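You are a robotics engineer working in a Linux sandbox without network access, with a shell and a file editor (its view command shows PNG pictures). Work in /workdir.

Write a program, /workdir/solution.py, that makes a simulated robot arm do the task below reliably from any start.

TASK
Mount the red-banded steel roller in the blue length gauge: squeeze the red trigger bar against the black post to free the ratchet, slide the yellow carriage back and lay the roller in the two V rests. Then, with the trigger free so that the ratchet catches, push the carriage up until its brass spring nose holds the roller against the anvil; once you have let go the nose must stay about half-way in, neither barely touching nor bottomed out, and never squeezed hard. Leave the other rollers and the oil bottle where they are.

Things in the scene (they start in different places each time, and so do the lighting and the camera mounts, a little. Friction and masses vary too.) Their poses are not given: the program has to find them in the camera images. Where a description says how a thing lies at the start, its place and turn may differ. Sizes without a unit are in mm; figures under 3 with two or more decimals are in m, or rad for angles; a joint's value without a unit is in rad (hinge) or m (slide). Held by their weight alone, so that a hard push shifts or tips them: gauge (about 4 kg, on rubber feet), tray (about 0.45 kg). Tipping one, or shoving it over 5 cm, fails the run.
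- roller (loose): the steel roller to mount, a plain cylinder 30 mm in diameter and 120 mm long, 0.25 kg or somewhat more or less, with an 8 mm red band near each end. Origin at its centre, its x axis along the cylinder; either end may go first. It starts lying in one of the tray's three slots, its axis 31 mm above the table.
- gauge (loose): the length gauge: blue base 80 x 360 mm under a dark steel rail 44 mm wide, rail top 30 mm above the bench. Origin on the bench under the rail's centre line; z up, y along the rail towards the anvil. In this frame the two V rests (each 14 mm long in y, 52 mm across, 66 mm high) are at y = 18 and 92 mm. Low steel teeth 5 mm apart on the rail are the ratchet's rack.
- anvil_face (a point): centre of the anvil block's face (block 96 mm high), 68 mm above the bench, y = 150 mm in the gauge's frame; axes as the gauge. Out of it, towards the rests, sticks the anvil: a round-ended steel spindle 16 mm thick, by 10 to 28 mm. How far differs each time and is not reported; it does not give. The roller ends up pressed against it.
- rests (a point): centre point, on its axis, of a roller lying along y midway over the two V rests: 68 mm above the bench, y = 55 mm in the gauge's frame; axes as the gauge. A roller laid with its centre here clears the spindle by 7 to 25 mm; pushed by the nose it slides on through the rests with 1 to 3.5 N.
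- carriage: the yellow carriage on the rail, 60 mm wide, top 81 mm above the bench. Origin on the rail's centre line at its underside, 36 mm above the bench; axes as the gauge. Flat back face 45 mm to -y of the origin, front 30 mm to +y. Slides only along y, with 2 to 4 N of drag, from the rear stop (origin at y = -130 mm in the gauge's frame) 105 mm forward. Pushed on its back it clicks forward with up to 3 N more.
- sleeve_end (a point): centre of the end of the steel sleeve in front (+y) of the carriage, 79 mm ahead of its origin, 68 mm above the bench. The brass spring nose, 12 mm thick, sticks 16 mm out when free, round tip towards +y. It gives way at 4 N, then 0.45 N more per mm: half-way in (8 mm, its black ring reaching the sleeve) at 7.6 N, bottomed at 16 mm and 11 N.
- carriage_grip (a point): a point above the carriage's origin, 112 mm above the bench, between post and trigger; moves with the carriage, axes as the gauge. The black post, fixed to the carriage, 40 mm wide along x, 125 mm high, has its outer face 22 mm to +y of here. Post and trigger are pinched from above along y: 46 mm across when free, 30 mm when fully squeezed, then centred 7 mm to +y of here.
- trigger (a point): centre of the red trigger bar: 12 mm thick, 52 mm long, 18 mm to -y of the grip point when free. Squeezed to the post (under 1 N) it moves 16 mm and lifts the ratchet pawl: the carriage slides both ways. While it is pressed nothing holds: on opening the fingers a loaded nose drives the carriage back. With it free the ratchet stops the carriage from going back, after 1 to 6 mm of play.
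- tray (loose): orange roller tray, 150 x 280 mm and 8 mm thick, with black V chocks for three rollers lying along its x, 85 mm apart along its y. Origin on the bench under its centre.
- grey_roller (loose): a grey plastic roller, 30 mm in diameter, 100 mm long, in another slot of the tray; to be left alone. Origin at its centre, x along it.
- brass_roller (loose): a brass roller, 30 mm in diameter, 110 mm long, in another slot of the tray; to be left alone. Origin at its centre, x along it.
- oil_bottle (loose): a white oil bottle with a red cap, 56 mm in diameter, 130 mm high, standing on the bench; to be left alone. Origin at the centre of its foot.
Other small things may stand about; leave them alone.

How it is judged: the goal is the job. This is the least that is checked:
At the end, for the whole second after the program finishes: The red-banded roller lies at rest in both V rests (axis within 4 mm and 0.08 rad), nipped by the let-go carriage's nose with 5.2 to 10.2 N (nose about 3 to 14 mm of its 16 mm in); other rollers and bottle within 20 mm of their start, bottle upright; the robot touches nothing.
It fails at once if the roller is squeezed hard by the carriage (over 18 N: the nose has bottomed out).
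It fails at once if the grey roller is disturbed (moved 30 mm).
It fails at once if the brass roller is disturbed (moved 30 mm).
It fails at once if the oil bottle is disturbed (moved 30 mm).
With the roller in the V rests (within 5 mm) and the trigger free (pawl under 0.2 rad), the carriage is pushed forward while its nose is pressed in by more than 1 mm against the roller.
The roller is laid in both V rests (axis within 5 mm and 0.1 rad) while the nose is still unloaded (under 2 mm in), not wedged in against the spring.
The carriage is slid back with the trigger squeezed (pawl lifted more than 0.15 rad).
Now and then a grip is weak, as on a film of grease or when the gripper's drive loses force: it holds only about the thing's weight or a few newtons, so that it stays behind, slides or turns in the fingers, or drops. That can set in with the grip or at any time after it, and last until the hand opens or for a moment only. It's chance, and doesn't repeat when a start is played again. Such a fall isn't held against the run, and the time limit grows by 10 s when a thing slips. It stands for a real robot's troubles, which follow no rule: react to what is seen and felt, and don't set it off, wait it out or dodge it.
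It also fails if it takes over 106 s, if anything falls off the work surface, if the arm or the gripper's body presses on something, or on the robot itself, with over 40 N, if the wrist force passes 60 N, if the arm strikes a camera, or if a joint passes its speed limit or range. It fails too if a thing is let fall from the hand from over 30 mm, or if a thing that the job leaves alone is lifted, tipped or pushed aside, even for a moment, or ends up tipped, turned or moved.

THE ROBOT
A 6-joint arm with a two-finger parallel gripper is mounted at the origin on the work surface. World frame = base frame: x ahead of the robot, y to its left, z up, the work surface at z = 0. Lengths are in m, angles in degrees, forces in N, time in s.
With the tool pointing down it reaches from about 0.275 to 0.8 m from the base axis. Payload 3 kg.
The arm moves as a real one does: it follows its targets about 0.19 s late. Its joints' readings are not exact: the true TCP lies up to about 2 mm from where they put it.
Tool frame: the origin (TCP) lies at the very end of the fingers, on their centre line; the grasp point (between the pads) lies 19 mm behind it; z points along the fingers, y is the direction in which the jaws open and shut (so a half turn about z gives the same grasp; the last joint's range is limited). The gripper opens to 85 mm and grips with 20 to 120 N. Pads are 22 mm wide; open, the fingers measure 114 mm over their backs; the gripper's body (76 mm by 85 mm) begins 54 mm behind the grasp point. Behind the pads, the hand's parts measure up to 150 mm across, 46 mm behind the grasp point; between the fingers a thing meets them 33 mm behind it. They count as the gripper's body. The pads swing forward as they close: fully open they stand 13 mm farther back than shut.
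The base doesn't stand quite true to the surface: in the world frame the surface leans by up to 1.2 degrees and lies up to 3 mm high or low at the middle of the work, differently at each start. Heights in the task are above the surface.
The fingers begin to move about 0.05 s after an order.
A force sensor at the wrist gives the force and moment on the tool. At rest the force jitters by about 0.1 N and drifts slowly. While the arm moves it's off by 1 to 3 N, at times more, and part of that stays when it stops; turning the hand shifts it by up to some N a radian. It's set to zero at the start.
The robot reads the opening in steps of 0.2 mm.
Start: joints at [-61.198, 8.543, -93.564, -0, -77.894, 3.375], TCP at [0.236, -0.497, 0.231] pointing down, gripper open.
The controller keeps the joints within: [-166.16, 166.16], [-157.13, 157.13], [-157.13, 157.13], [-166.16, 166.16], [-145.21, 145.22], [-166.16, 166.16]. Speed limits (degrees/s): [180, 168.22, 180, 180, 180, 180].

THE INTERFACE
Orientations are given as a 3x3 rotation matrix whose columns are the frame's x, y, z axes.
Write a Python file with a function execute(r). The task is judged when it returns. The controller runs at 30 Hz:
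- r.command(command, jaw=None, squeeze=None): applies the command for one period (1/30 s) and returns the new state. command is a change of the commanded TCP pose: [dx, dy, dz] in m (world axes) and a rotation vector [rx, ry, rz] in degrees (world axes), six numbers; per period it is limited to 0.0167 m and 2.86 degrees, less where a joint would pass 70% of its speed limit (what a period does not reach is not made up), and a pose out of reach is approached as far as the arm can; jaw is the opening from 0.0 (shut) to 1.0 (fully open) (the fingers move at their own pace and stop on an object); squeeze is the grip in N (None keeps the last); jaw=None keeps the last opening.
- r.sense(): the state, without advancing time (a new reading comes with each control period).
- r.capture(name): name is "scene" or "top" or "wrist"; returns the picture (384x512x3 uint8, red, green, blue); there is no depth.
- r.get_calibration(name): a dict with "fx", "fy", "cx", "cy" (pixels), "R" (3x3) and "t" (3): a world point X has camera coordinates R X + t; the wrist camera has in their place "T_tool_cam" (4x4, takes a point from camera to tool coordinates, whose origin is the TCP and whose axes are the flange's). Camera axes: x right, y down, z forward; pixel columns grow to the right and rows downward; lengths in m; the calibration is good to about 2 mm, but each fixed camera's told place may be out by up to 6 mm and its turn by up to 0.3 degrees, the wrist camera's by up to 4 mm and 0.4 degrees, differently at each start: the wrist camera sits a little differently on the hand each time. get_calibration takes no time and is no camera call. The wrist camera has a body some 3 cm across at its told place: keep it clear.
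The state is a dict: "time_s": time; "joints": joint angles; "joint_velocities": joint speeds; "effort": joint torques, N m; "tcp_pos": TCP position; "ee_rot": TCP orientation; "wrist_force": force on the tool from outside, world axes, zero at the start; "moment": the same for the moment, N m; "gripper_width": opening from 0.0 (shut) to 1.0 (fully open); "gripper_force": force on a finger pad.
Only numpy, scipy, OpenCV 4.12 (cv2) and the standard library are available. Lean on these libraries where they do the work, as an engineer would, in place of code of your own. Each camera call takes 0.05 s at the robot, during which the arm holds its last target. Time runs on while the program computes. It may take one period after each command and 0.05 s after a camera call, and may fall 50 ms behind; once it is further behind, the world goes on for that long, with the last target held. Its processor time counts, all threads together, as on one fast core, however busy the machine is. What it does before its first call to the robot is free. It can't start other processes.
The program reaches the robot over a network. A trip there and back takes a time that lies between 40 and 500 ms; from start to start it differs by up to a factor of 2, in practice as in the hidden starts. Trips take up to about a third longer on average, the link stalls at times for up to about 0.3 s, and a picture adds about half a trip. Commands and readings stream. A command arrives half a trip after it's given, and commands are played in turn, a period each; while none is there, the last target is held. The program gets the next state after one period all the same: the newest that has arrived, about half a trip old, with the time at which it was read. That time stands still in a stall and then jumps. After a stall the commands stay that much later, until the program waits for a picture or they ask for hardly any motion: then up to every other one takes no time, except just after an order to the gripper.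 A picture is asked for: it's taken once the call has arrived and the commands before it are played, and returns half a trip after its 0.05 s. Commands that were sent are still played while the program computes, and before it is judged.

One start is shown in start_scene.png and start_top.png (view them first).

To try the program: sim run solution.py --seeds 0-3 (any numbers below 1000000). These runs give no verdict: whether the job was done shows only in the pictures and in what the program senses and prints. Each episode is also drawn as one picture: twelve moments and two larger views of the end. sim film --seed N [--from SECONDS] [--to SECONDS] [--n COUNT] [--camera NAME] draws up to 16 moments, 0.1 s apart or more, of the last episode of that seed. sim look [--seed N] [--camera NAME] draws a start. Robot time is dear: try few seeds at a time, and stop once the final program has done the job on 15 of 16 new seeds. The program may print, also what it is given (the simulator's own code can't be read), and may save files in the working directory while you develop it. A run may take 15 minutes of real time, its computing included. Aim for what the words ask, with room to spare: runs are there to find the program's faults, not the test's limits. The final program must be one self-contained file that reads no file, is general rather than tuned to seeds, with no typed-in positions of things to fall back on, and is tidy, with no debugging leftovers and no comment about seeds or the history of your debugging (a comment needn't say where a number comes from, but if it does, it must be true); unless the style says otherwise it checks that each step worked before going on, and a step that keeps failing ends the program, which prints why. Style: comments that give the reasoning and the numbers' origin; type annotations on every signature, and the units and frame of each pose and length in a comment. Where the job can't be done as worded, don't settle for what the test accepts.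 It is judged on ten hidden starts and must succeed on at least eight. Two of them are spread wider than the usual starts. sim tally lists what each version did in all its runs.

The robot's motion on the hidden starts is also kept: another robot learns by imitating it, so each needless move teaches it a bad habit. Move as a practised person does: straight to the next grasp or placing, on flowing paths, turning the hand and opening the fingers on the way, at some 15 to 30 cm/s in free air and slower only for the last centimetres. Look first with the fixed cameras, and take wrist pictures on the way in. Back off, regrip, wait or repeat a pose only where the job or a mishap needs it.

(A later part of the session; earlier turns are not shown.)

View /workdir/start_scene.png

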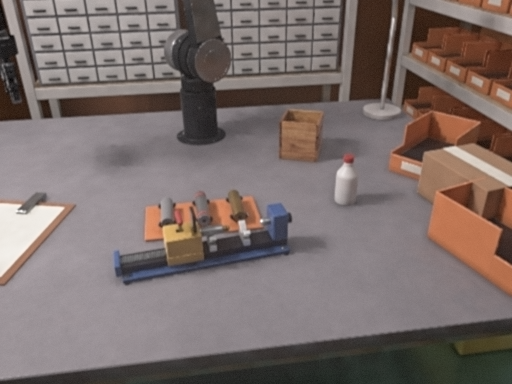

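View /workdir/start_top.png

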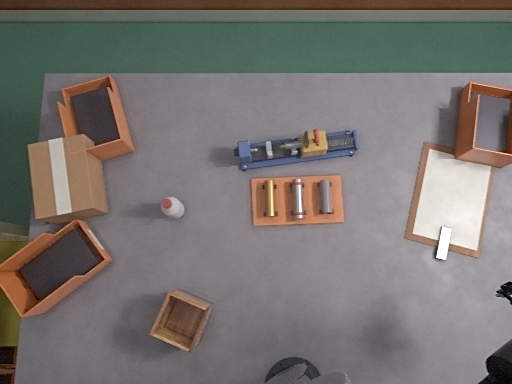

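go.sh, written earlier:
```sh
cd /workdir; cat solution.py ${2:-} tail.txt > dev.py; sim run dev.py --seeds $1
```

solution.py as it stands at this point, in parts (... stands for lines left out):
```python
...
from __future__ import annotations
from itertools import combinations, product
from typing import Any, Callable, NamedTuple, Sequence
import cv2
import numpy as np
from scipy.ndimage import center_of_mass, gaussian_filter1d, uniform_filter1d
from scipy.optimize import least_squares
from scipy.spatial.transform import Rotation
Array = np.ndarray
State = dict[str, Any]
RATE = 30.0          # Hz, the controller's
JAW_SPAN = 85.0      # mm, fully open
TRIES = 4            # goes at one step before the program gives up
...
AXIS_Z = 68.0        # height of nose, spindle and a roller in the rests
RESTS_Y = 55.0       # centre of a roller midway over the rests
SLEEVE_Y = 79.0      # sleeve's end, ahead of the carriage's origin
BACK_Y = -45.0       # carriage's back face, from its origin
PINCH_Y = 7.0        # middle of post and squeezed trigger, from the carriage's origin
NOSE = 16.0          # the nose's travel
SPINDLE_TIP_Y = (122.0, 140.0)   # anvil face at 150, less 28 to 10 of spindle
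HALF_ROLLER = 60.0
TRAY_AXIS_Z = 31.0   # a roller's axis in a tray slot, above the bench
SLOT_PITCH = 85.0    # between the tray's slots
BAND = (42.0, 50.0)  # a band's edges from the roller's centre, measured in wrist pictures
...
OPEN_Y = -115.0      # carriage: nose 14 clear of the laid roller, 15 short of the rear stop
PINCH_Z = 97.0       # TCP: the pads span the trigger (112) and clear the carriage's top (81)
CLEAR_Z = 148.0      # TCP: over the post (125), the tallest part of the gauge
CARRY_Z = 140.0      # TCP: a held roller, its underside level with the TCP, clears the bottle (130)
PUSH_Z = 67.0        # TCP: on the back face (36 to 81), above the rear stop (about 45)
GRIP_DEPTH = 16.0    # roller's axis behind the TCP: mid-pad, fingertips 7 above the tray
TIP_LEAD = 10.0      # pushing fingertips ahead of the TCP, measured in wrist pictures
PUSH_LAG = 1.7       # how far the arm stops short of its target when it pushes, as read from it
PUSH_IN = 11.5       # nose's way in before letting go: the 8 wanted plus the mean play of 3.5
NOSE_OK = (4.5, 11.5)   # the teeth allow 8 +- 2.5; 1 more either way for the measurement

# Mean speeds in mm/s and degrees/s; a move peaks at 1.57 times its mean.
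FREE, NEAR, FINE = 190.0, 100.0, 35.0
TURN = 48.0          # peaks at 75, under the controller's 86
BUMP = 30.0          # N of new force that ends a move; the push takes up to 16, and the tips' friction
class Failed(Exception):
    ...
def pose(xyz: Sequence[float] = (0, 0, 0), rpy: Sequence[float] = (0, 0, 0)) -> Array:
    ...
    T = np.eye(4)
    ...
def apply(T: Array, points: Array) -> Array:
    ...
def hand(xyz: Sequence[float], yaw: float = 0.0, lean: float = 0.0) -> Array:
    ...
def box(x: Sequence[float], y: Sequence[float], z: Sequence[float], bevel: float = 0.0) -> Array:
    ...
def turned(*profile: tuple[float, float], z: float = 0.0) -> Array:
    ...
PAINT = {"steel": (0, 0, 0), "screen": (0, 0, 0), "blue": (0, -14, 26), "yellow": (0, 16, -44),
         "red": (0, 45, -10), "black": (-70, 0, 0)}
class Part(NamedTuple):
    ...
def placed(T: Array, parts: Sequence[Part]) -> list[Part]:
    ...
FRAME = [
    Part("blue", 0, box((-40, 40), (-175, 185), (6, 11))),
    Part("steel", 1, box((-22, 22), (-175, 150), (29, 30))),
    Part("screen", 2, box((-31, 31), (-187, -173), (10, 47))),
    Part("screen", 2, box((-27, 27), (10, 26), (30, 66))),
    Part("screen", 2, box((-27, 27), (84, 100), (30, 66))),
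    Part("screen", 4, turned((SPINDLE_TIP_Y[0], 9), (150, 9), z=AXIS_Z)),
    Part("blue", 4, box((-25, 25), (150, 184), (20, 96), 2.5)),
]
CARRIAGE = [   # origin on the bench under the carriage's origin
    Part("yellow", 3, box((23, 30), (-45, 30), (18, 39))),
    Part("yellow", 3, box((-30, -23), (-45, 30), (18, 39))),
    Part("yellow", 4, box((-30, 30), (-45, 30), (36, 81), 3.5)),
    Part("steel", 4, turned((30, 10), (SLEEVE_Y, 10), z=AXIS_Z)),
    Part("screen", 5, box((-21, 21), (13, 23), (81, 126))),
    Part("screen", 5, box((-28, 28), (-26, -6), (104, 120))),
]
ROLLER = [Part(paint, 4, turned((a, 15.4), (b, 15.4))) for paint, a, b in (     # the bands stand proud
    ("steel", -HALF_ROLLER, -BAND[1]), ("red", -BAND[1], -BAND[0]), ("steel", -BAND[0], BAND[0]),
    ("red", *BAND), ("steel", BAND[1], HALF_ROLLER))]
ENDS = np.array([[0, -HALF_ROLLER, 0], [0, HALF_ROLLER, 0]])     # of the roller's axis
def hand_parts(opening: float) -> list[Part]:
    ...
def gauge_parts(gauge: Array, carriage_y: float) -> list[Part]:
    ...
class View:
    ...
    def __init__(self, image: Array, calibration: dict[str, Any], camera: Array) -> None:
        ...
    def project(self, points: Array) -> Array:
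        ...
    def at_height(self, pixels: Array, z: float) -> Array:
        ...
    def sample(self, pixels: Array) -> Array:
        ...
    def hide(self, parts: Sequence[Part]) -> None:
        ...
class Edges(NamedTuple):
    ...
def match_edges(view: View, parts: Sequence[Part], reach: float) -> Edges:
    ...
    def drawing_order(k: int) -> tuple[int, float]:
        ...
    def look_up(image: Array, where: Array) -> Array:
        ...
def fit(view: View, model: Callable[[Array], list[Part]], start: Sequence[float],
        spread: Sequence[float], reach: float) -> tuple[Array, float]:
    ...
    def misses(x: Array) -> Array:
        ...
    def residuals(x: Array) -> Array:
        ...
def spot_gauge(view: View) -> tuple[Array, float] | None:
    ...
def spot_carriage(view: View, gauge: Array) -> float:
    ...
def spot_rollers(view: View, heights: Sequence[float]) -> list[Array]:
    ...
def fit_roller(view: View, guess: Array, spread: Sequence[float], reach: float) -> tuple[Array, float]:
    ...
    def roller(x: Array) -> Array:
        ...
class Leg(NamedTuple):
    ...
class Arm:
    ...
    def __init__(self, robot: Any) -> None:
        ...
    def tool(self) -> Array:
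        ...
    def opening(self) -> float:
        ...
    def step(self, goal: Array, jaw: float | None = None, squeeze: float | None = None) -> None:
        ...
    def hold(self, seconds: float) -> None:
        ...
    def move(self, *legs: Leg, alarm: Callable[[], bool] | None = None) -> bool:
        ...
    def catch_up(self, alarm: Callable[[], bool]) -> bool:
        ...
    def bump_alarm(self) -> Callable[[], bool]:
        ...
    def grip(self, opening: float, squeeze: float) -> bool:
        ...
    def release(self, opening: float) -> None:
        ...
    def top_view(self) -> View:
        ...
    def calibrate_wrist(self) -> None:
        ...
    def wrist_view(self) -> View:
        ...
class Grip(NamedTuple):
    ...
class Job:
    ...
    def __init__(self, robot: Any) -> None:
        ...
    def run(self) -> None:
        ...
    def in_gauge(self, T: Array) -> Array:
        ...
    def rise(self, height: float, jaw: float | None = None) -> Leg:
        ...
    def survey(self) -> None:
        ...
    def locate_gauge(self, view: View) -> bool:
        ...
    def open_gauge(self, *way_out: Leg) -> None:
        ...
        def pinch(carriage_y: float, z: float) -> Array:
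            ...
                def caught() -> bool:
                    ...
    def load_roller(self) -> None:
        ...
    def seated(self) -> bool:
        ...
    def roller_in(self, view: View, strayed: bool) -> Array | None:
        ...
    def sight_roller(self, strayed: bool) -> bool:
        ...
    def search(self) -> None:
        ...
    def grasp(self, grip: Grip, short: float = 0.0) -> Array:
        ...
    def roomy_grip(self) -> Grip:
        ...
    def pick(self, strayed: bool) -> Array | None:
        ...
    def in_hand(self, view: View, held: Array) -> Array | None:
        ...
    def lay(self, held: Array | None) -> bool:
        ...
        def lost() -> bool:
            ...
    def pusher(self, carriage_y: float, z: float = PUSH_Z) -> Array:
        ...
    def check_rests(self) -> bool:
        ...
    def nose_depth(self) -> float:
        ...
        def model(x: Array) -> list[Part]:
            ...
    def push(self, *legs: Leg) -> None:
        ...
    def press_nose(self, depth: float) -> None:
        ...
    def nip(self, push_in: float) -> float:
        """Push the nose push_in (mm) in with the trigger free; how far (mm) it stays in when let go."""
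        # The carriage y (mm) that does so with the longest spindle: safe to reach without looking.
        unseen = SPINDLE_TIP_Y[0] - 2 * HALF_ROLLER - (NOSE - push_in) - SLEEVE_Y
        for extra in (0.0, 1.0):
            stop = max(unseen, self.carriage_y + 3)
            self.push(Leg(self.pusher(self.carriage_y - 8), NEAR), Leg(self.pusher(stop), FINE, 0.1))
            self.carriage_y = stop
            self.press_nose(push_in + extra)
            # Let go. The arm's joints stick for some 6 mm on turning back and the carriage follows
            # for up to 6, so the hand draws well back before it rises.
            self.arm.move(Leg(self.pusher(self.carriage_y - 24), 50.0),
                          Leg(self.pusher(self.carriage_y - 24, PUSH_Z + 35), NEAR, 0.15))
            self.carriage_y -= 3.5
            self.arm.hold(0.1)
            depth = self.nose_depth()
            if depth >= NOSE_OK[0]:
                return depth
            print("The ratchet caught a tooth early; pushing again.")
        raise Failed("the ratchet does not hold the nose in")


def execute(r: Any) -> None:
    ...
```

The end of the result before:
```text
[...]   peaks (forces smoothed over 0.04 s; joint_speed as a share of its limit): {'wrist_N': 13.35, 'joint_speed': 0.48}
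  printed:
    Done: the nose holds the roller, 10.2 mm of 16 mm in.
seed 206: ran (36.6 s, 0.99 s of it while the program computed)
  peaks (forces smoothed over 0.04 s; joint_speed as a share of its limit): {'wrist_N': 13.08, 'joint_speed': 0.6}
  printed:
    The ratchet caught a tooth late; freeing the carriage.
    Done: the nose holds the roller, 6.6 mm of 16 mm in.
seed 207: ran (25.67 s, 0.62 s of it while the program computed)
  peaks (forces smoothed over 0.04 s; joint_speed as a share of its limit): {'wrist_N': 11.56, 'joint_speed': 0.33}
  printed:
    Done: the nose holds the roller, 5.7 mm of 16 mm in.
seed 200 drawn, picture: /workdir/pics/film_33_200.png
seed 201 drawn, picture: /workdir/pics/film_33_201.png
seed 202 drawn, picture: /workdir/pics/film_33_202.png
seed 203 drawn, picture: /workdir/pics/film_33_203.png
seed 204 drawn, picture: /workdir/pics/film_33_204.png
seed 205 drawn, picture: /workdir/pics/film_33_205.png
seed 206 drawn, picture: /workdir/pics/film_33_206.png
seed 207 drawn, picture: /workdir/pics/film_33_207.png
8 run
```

```bash
cd /workdir; python3 - <<'E'
s=open('/workdir/solution.py').read()
a="PUSH_IN = 11.5       # nose's way in before letting go: the 8 wanted plus the mean play of 3.5"
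assert a in s
s=s.replace(a,"PUSH_IN = 10.8       # nose's way in before letting go: the 8 wanted plus the play's measured mean")
a="            self.carriage_y -= 3.5\n"; assert a in s
s=s.replace(a,"            self.carriage_y -= 3.0      # a guess at the play, to start the fit from\n")
open('/workdir/solution.py','w').write(s)
E
sim run solution.py --seeds 300-315 | tee final.txt
```

```text
seed 300: ran (22.82 s, 0.3 s of it while the program computed)
  peaks (forces smoothed over 0.04 s; joint_speed as a share of its limit): {'wrist_N': 13.57, 'joint_speed': 0.42}
  printed:
    Done: the nose holds the roller, 9.0 mm of 16 mm in.
seed 301: ran (25.72 s, 0.46 s of it while the program computed)
  peaks (forces smoothed over 0.04 s; joint_speed as a share of its limit): {'wrist_N': 13.69, 'joint_speed': 0.39}
  printed:
    The ratchet caught a tooth early; pushing again.
    Done: the nose holds the roller, 9.1 mm of 16 mm in.
seed 302: ran (25.72 s, 0.37 s of it while the program computed)
  peaks (forces smoothed over 0.04 s; joint_speed as a share of its limit): {'wrist_N': 13.82, 'joint_speed': 0.35}
  printed:
    Done: the nose holds the roller, 8.3 mm of 16 mm in.
seed 303: ran (23.45 s, 0.36 s of it while the program computed)
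  peaks (forces smoothed over 0.04 s; joint_speed as a share of its limit): {'wrist_N': 11.76, 'joint_speed': 0.32}
  printed:
    Done: the nose holds the roller, 10.0 mm of 16 mm in.
seed 304: ran (25.33 s, 0.36 s of it while the program computed)
  peaks (forces smoothed over 0.04 s; joint_speed as a share of its limit): {'wrist_N': 12.31, 'joint_speed': 0.44}
  printed:
    Done: the nose holds the roller, 9.8 mm of 16 mm in.
seed 305: ran (24.68 s, 0.38 s of it while the program computed)
  peaks (forces smoothed over 0.04 s; joint_speed as a share of its limit): {'wrist_N': 12.55, 'joint_speed': 0.41}
  printed:
    Done: the nose holds the roller, 8.2 mm of 16 mm in.
seed 306: ran (24.67 s, 0.43 s of it while the program computed)
  peaks (forces smoothed over 0.04 s; joint_speed as a share of its limit): {'wrist_N': 11.99, 'joint_speed': 0.39}
  printed:
    Done: the nose holds the roller, 7.6 mm of 16 mm in.
seed 307: ran (24.22 s, 0.38 s of it while the program computed)
  peaks (forces smoothed over 0.04 s; joint_speed as a share of its limit): {'wrist_N': 13.33, 'joint_speed': 0.39}
  printed:
    Done: the nose holds the roller, 5.4 mm of 16 mm in.
seed 308: ran (38.82 s, 0.69 s of it while the program computed)
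  peaks (forces smoothed over 0.04 s; joint_speed as a share of its limit): {'wrist_N': 14.2, 'joint_speed': 0.57}
  printed:
    The roller slipped from the fingers.
    The ratchet caught a tooth late; freeing the carriage.
    Done: the nose holds the roller, 6.6 mm of 16 mm in.
seed 309: ran (25.97 s, 0.38 s of it while the program computed)
  peaks (forces smoothed over 0.04 s; joint_speed as a share of its limit): {'wrist_N': 12.26, 'joint_speed': 0.48}
  printed:
    Done: the nose holds the roller, 9.4 mm of 16 mm in.
seed 310: ran (24.72 s, 0.47 s of it while the program computed)
  peaks (forces smoothed over 0.04 s; joint_speed as a share of its limit): {'wrist_N': 11.42, 'joint_speed': 0.35}
  printed:
    Done: the nose holds the roller, 8.2 mm of 16 mm in.
seed 311: ran (23.12 s, 0.32 s of it while the program computed)
  peaks (forces smoothed over 0.04 s; joint_speed as a share of its limit): {'wrist_N': 13.68, 'joint_speed': 0.42}
  printed:
    Done: the nose holds the roller, 5.4 mm of 16 mm in.
seed 312: ran (24.28 s, 0.42 s of it while the program computed)
  peaks (forces smoothed over 0.04 s; joint_speed as a share of its limit): {'wrist_N': 11.38, 'joint_speed': 0.37}
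  printed:
    Done: the nose holds the roller, 9.3 mm of 16 mm in.
seed 313: ran (24.53 s, 0.33 s of it while the program computed)
  peaks (forces smoothed over 0.04 s; joint_speed as a share of its limit): {'wrist_N': 13.35, 'joint_speed': 0.45}
  printed:
    Done: the nose holds the roller, 9.7 mm of 16 mm in.
seed 314: ran (25.27 s, 0.51 s of it while the program computed)
  peaks (forces smoothed over 0.04 s; joint_speed as a share of its limit): {'wrist_N': 11.45, 'joint_speed': 0.32}
  printed:
    Done: the nose holds the roller, 10.0 mm of 16 mm in.
seed 315: ran (24.27 s, 0.53 s of it while the program computed)
  peaks (forces smoothed over 0.04 s; joint_speed as a share of its limit): {'wrist_N': 13.24, 'joint_speed': 0.28}
  printed:
    Done: the nose holds the roller, 9.7 mm of 16 mm in.
seed 300 drawn, picture: /workdir/pics/film_49_300.png
seed 301 drawn, picture: /workdir/pics/film_49_301.png
seed 302 drawn, picture: /workdir/pics/film_49_302.png
seed 303 drawn, picture: /workdir/pics/film_49_303.png
seed 304 drawn, picture: /workdir/pics/film_49_304.png
seed 305 drawn, picture: /workdir/pics/film_49_305.png
seed 306 drawn, picture: /workdir/pics/film_49_306.png
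seed 307 drawn, picture: /workdir/pics/film_49_307.png
seed 308 drawn, picture: /workdir/pics/film_49_308.png
seed 309 drawn, picture: /workdir/pics/film_49_309.png
seed 310 drawn, picture: /workdir/pics/film_49_310.png
seed 311 drawn, picture: /workdir/pics/film_49_311.png
seed 312 drawn, picture: /workdir/pics/film_49_312.png
seed 313 drawn, picture: /workdir/pics/film_49_313.png
seed 314 drawn, picture: /workdir/pics/film_49_314.png
seed 315 drawn, picture: /workdir/pics/film_49_315.png
16 run
```

```bash
cd /workdir; python3 - <<'E'
import cv2,numpy as np
W=[];T=[]
for s in range(300,316):
    im=cv2.imread(f'pics/film_49_{s}.png'); W.append(im[675:975,0:400]); T.append(im[775:1035,700:1100])
cv2.imwrite('m.png',np.vstack([np.hstack(W[i:i+4]) for i in range(0,16,4)]))
cv2.imwrite('m2.png',np.vstack([np.hstack(T[i:i+4]) for i in range(0,16,4)]))
E
sim film --seed 308 --from 9.5 --to 29 --n 16 --camera wrist; sim tally | tail -20
```

View /workdir/m.png

View /workdir/m2.png

```text
picture: /workdir/pics/part_3_308.png
versions 1-2: 3 runs
version 3, dev.py: 2 runs, on seeds 0-1; peak wrist force 35 N, highest fall 0 mm, largest shift of a thing to be left alone 0 mm
version 4, dev.py: 2 runs, on seeds 0-1; peak wrist force 30 N, highest fall 0 mm, largest shift of a thing to be left alone 3 mm
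version 5, dev.py: 4 runs, on seeds 2-5; peak wrist force 18 N, highest fall 0 mm, largest shift of a thing to be left alone 1 mm
version 6, dev.py: 5 runs, on seeds 3-4,115,127,138; peak wrist force 15 N, highest fall 0 mm, largest shift of a thing to be left alone 2 mm
version 7, dev.py: 1 runs, on seeds 10; peak wrist force 14 N, highest fall 0 mm, largest shift of a thing to be left alone 2 mm
version 8, dev.py: 1 runs, on seeds 11; peak wrist force 10 N, highest fall 98 mm, largest shift of a thing to be left alone 0 mm
version 9, dev.py: 1 runs, on seeds 12; peak wrist force 16 N, highest fall 0 mm, largest shift of a thing to be left alone 2 mm
version 10, dev.py: 1 runs, on seeds 13; peak wrist force 13 N, highest fall 0 mm, largest shift of a thing to be left alone 1 mm
version 11, dev.py: 3 runs, on seeds 11,14-15; peak wrist force 17 N, highest fall 87 mm, largest shift of a thing to be left alone 4 mm
version 12, dev.py: 2 runs, on seeds 16-17; peak wrist force 14 N, highest fall 84 mm, largest shift of a thing to be left alone 8 mm
version 13, solution.py: 8 runs, on seeds 200-207; peak wrist force 14 N, highest fall 1 mm, largest shift of a thing to be left alone 2 mm
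version 14, solution.py as it stands: 16 runs, on seeds 300-315; peak wrist force 14 N, highest fall 1 mm, largest shift of a thing to be left alone 2 mm
```

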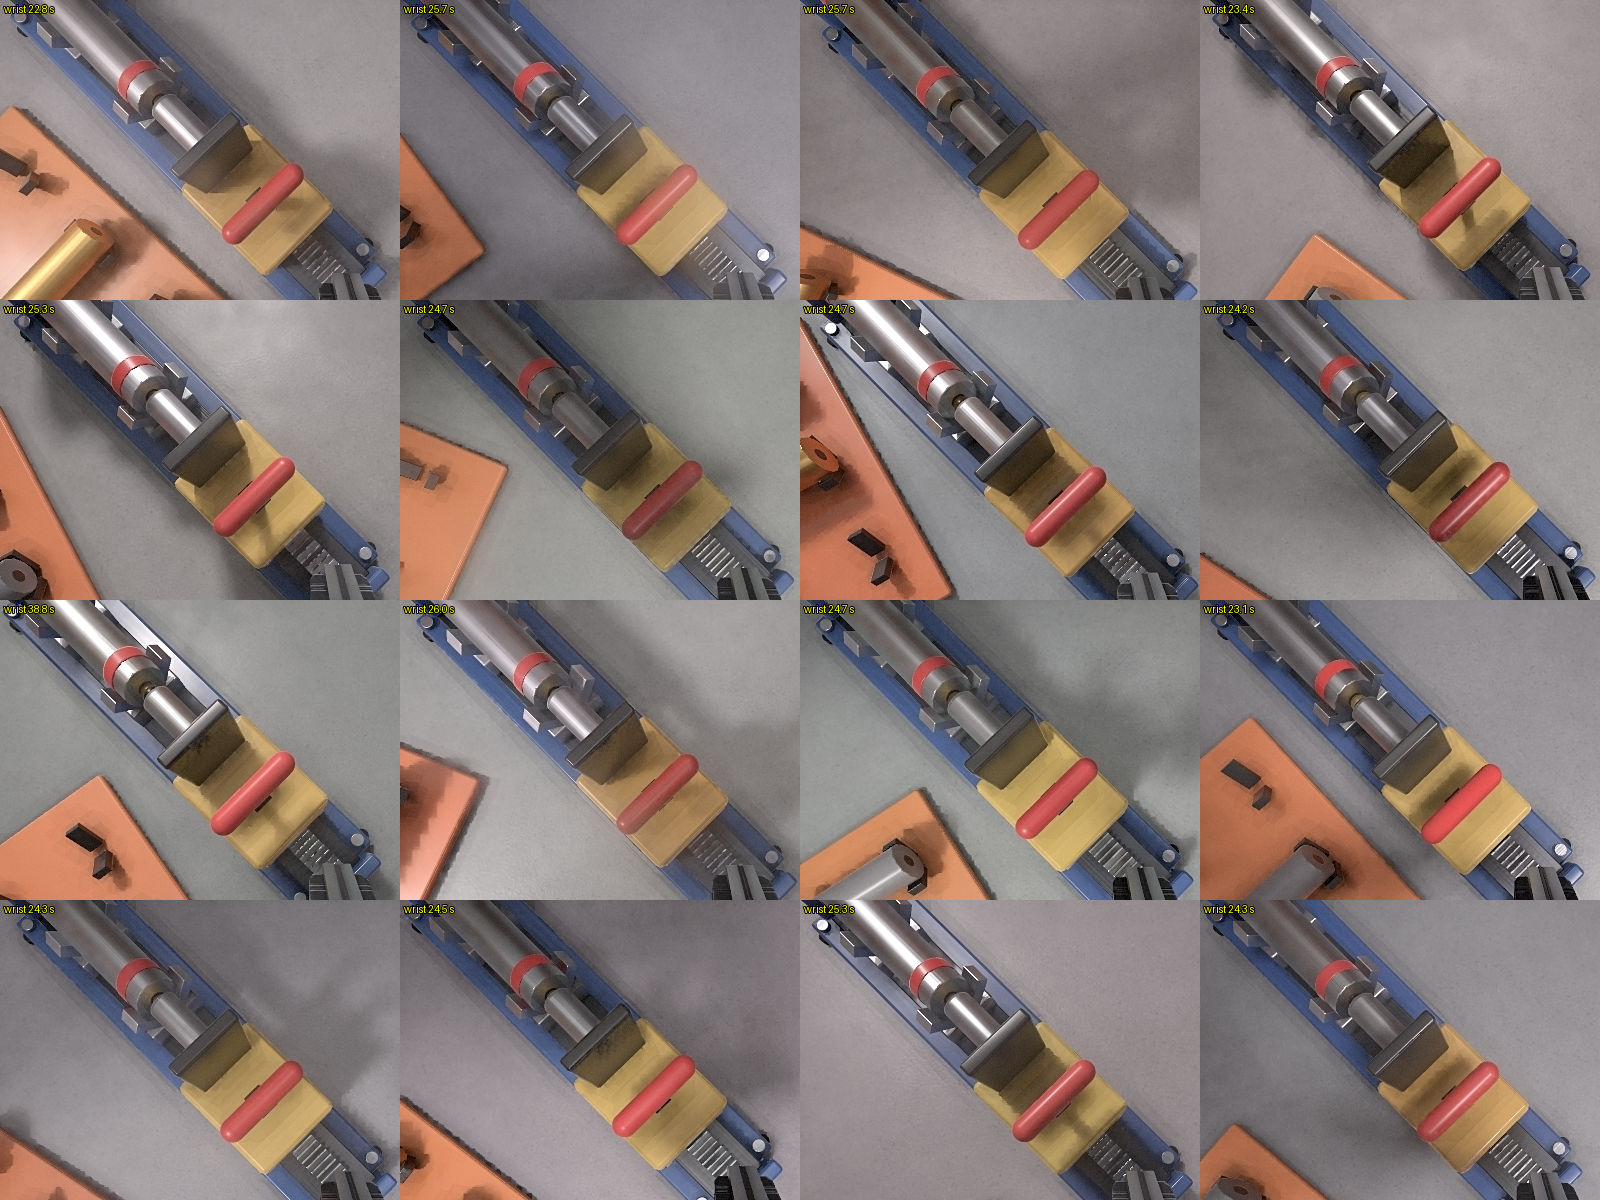

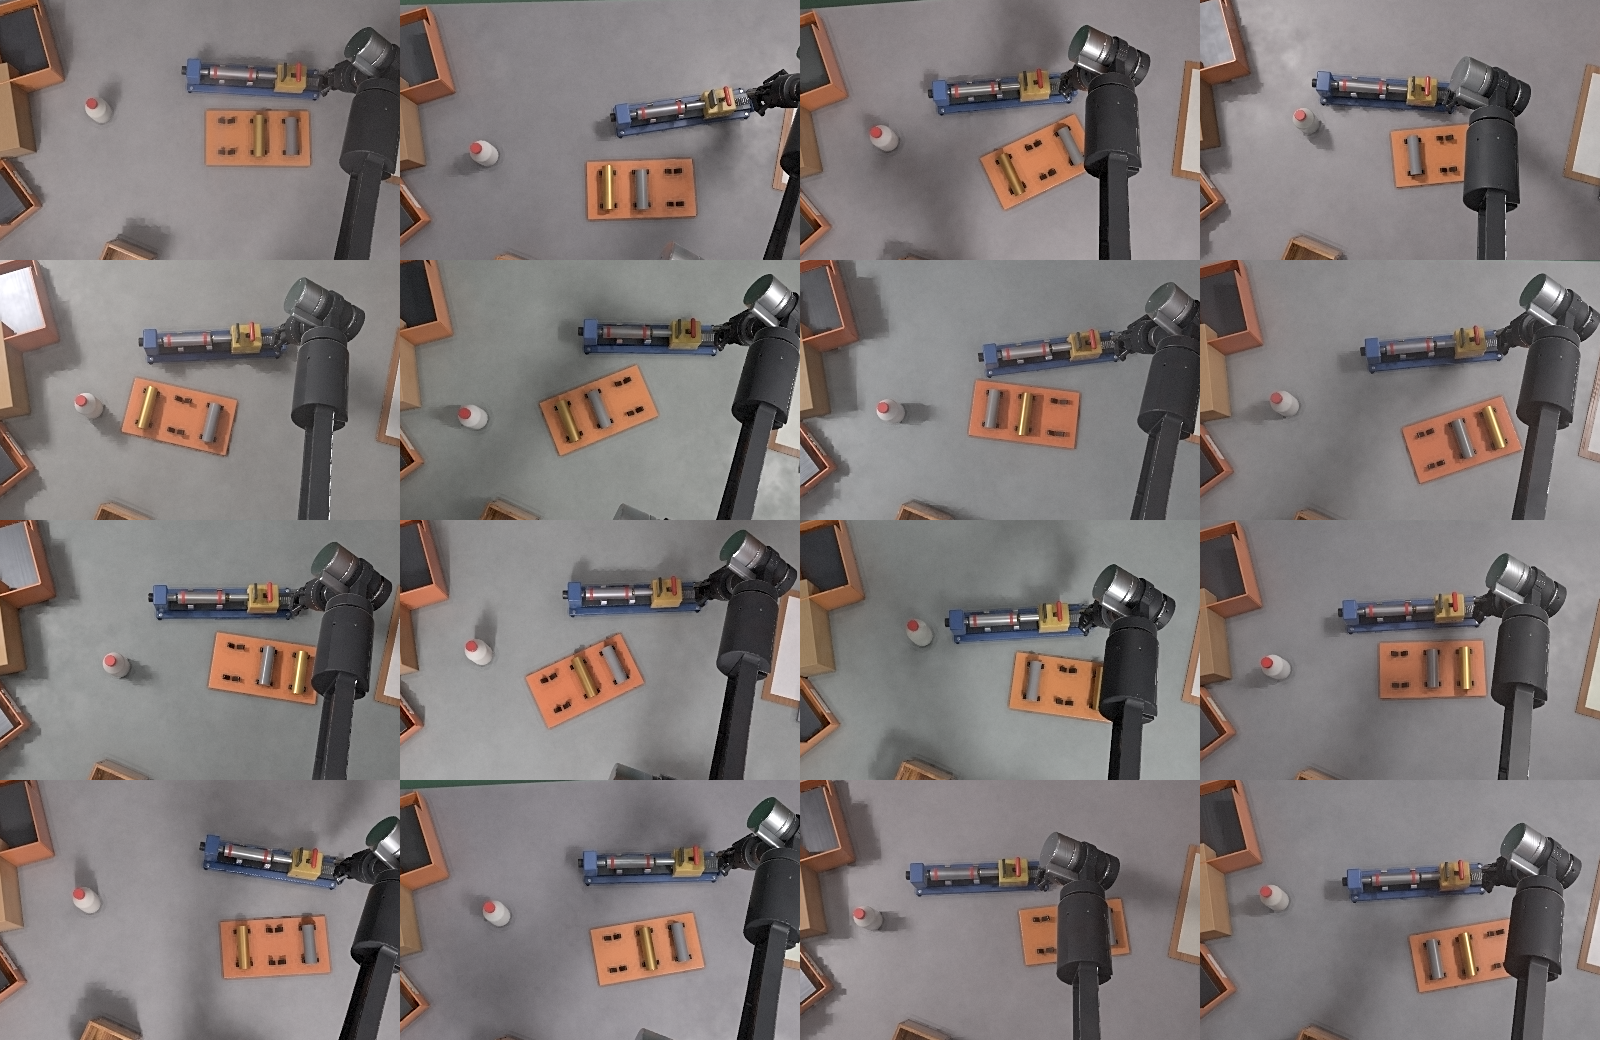

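View /workdir/pics/part_3_308.png

```bash
cd /workdir; grep -n "print(\|open(\|seed\|DBG" solution.py; python3 - <<'E'
import ast
t=ast.parse(open('/workdir/solution.py').read())
print([f.name for f in ast.walk(t) if isinstance(f,ast.FunctionDef) and (f.returns is None or any(a.annotation is None and a.arg!='self' for a in f.args.args+f.args.kwonlyargs))])
E
mkdir -p scratch; mv bundle.py dev.py go.sh i_*.txt lg*.py off.py probe*.py pv.py side.txt sol_dbg.py t[0-9].py tail.txt vis.py z.py z*.png m*.png looks.txt final.txt d scratch/; ls
```

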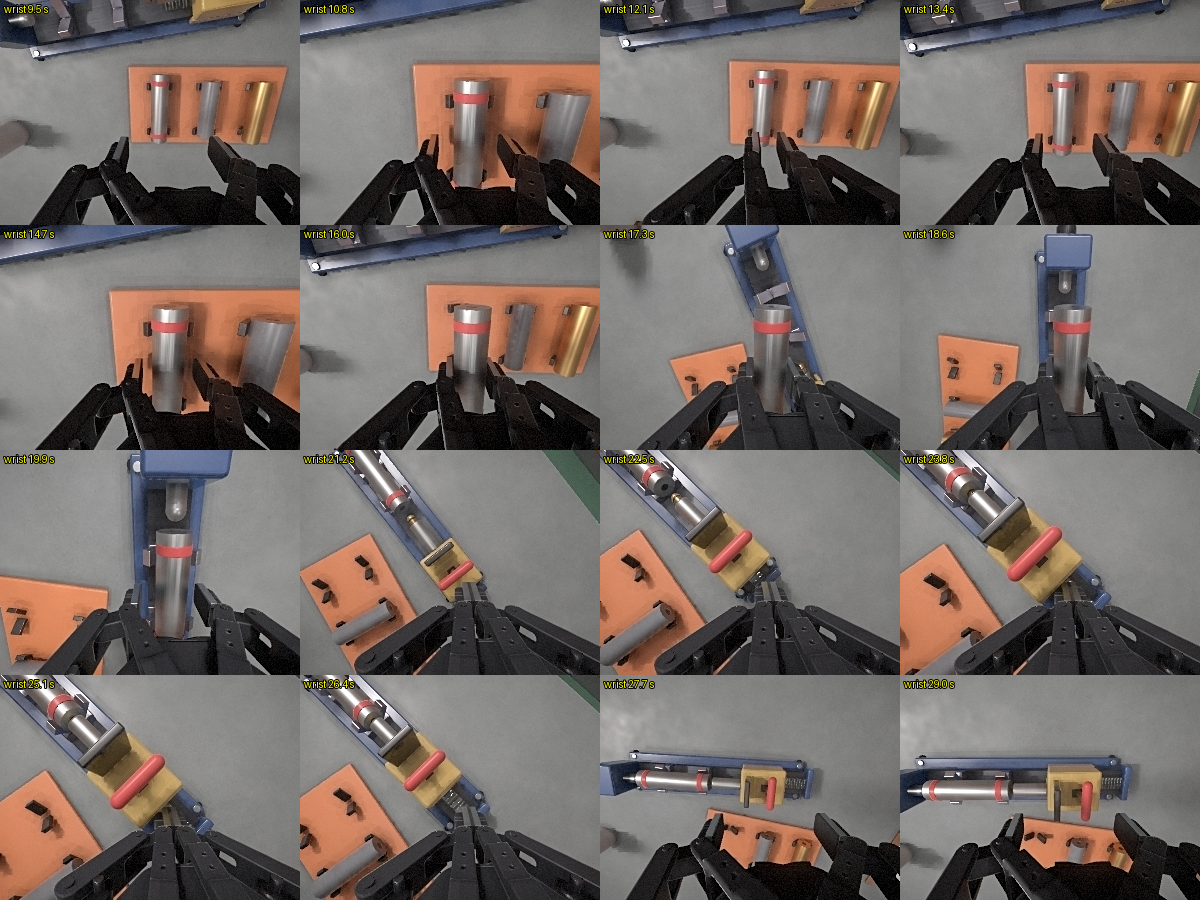

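```text
546:                print(f"Done: the nose holds the roller, {depth:.1f} mm of {NOSE:.0f} mm in.")
549:            print("The ratchet caught a tooth late; freeing the carriage.")
624:            print("The carriage did not come back; taking the trigger again.")
636:                print("The roller does not lie right in the rests.")
638:                print("The roller slipped from the fingers.")
884:            print("The ratchet caught a tooth early; pushing again.")
893:        print(f"Stopped: {reason}.")
[]
pics
scratch
solution.py
start_scene.png
start_top.png
```

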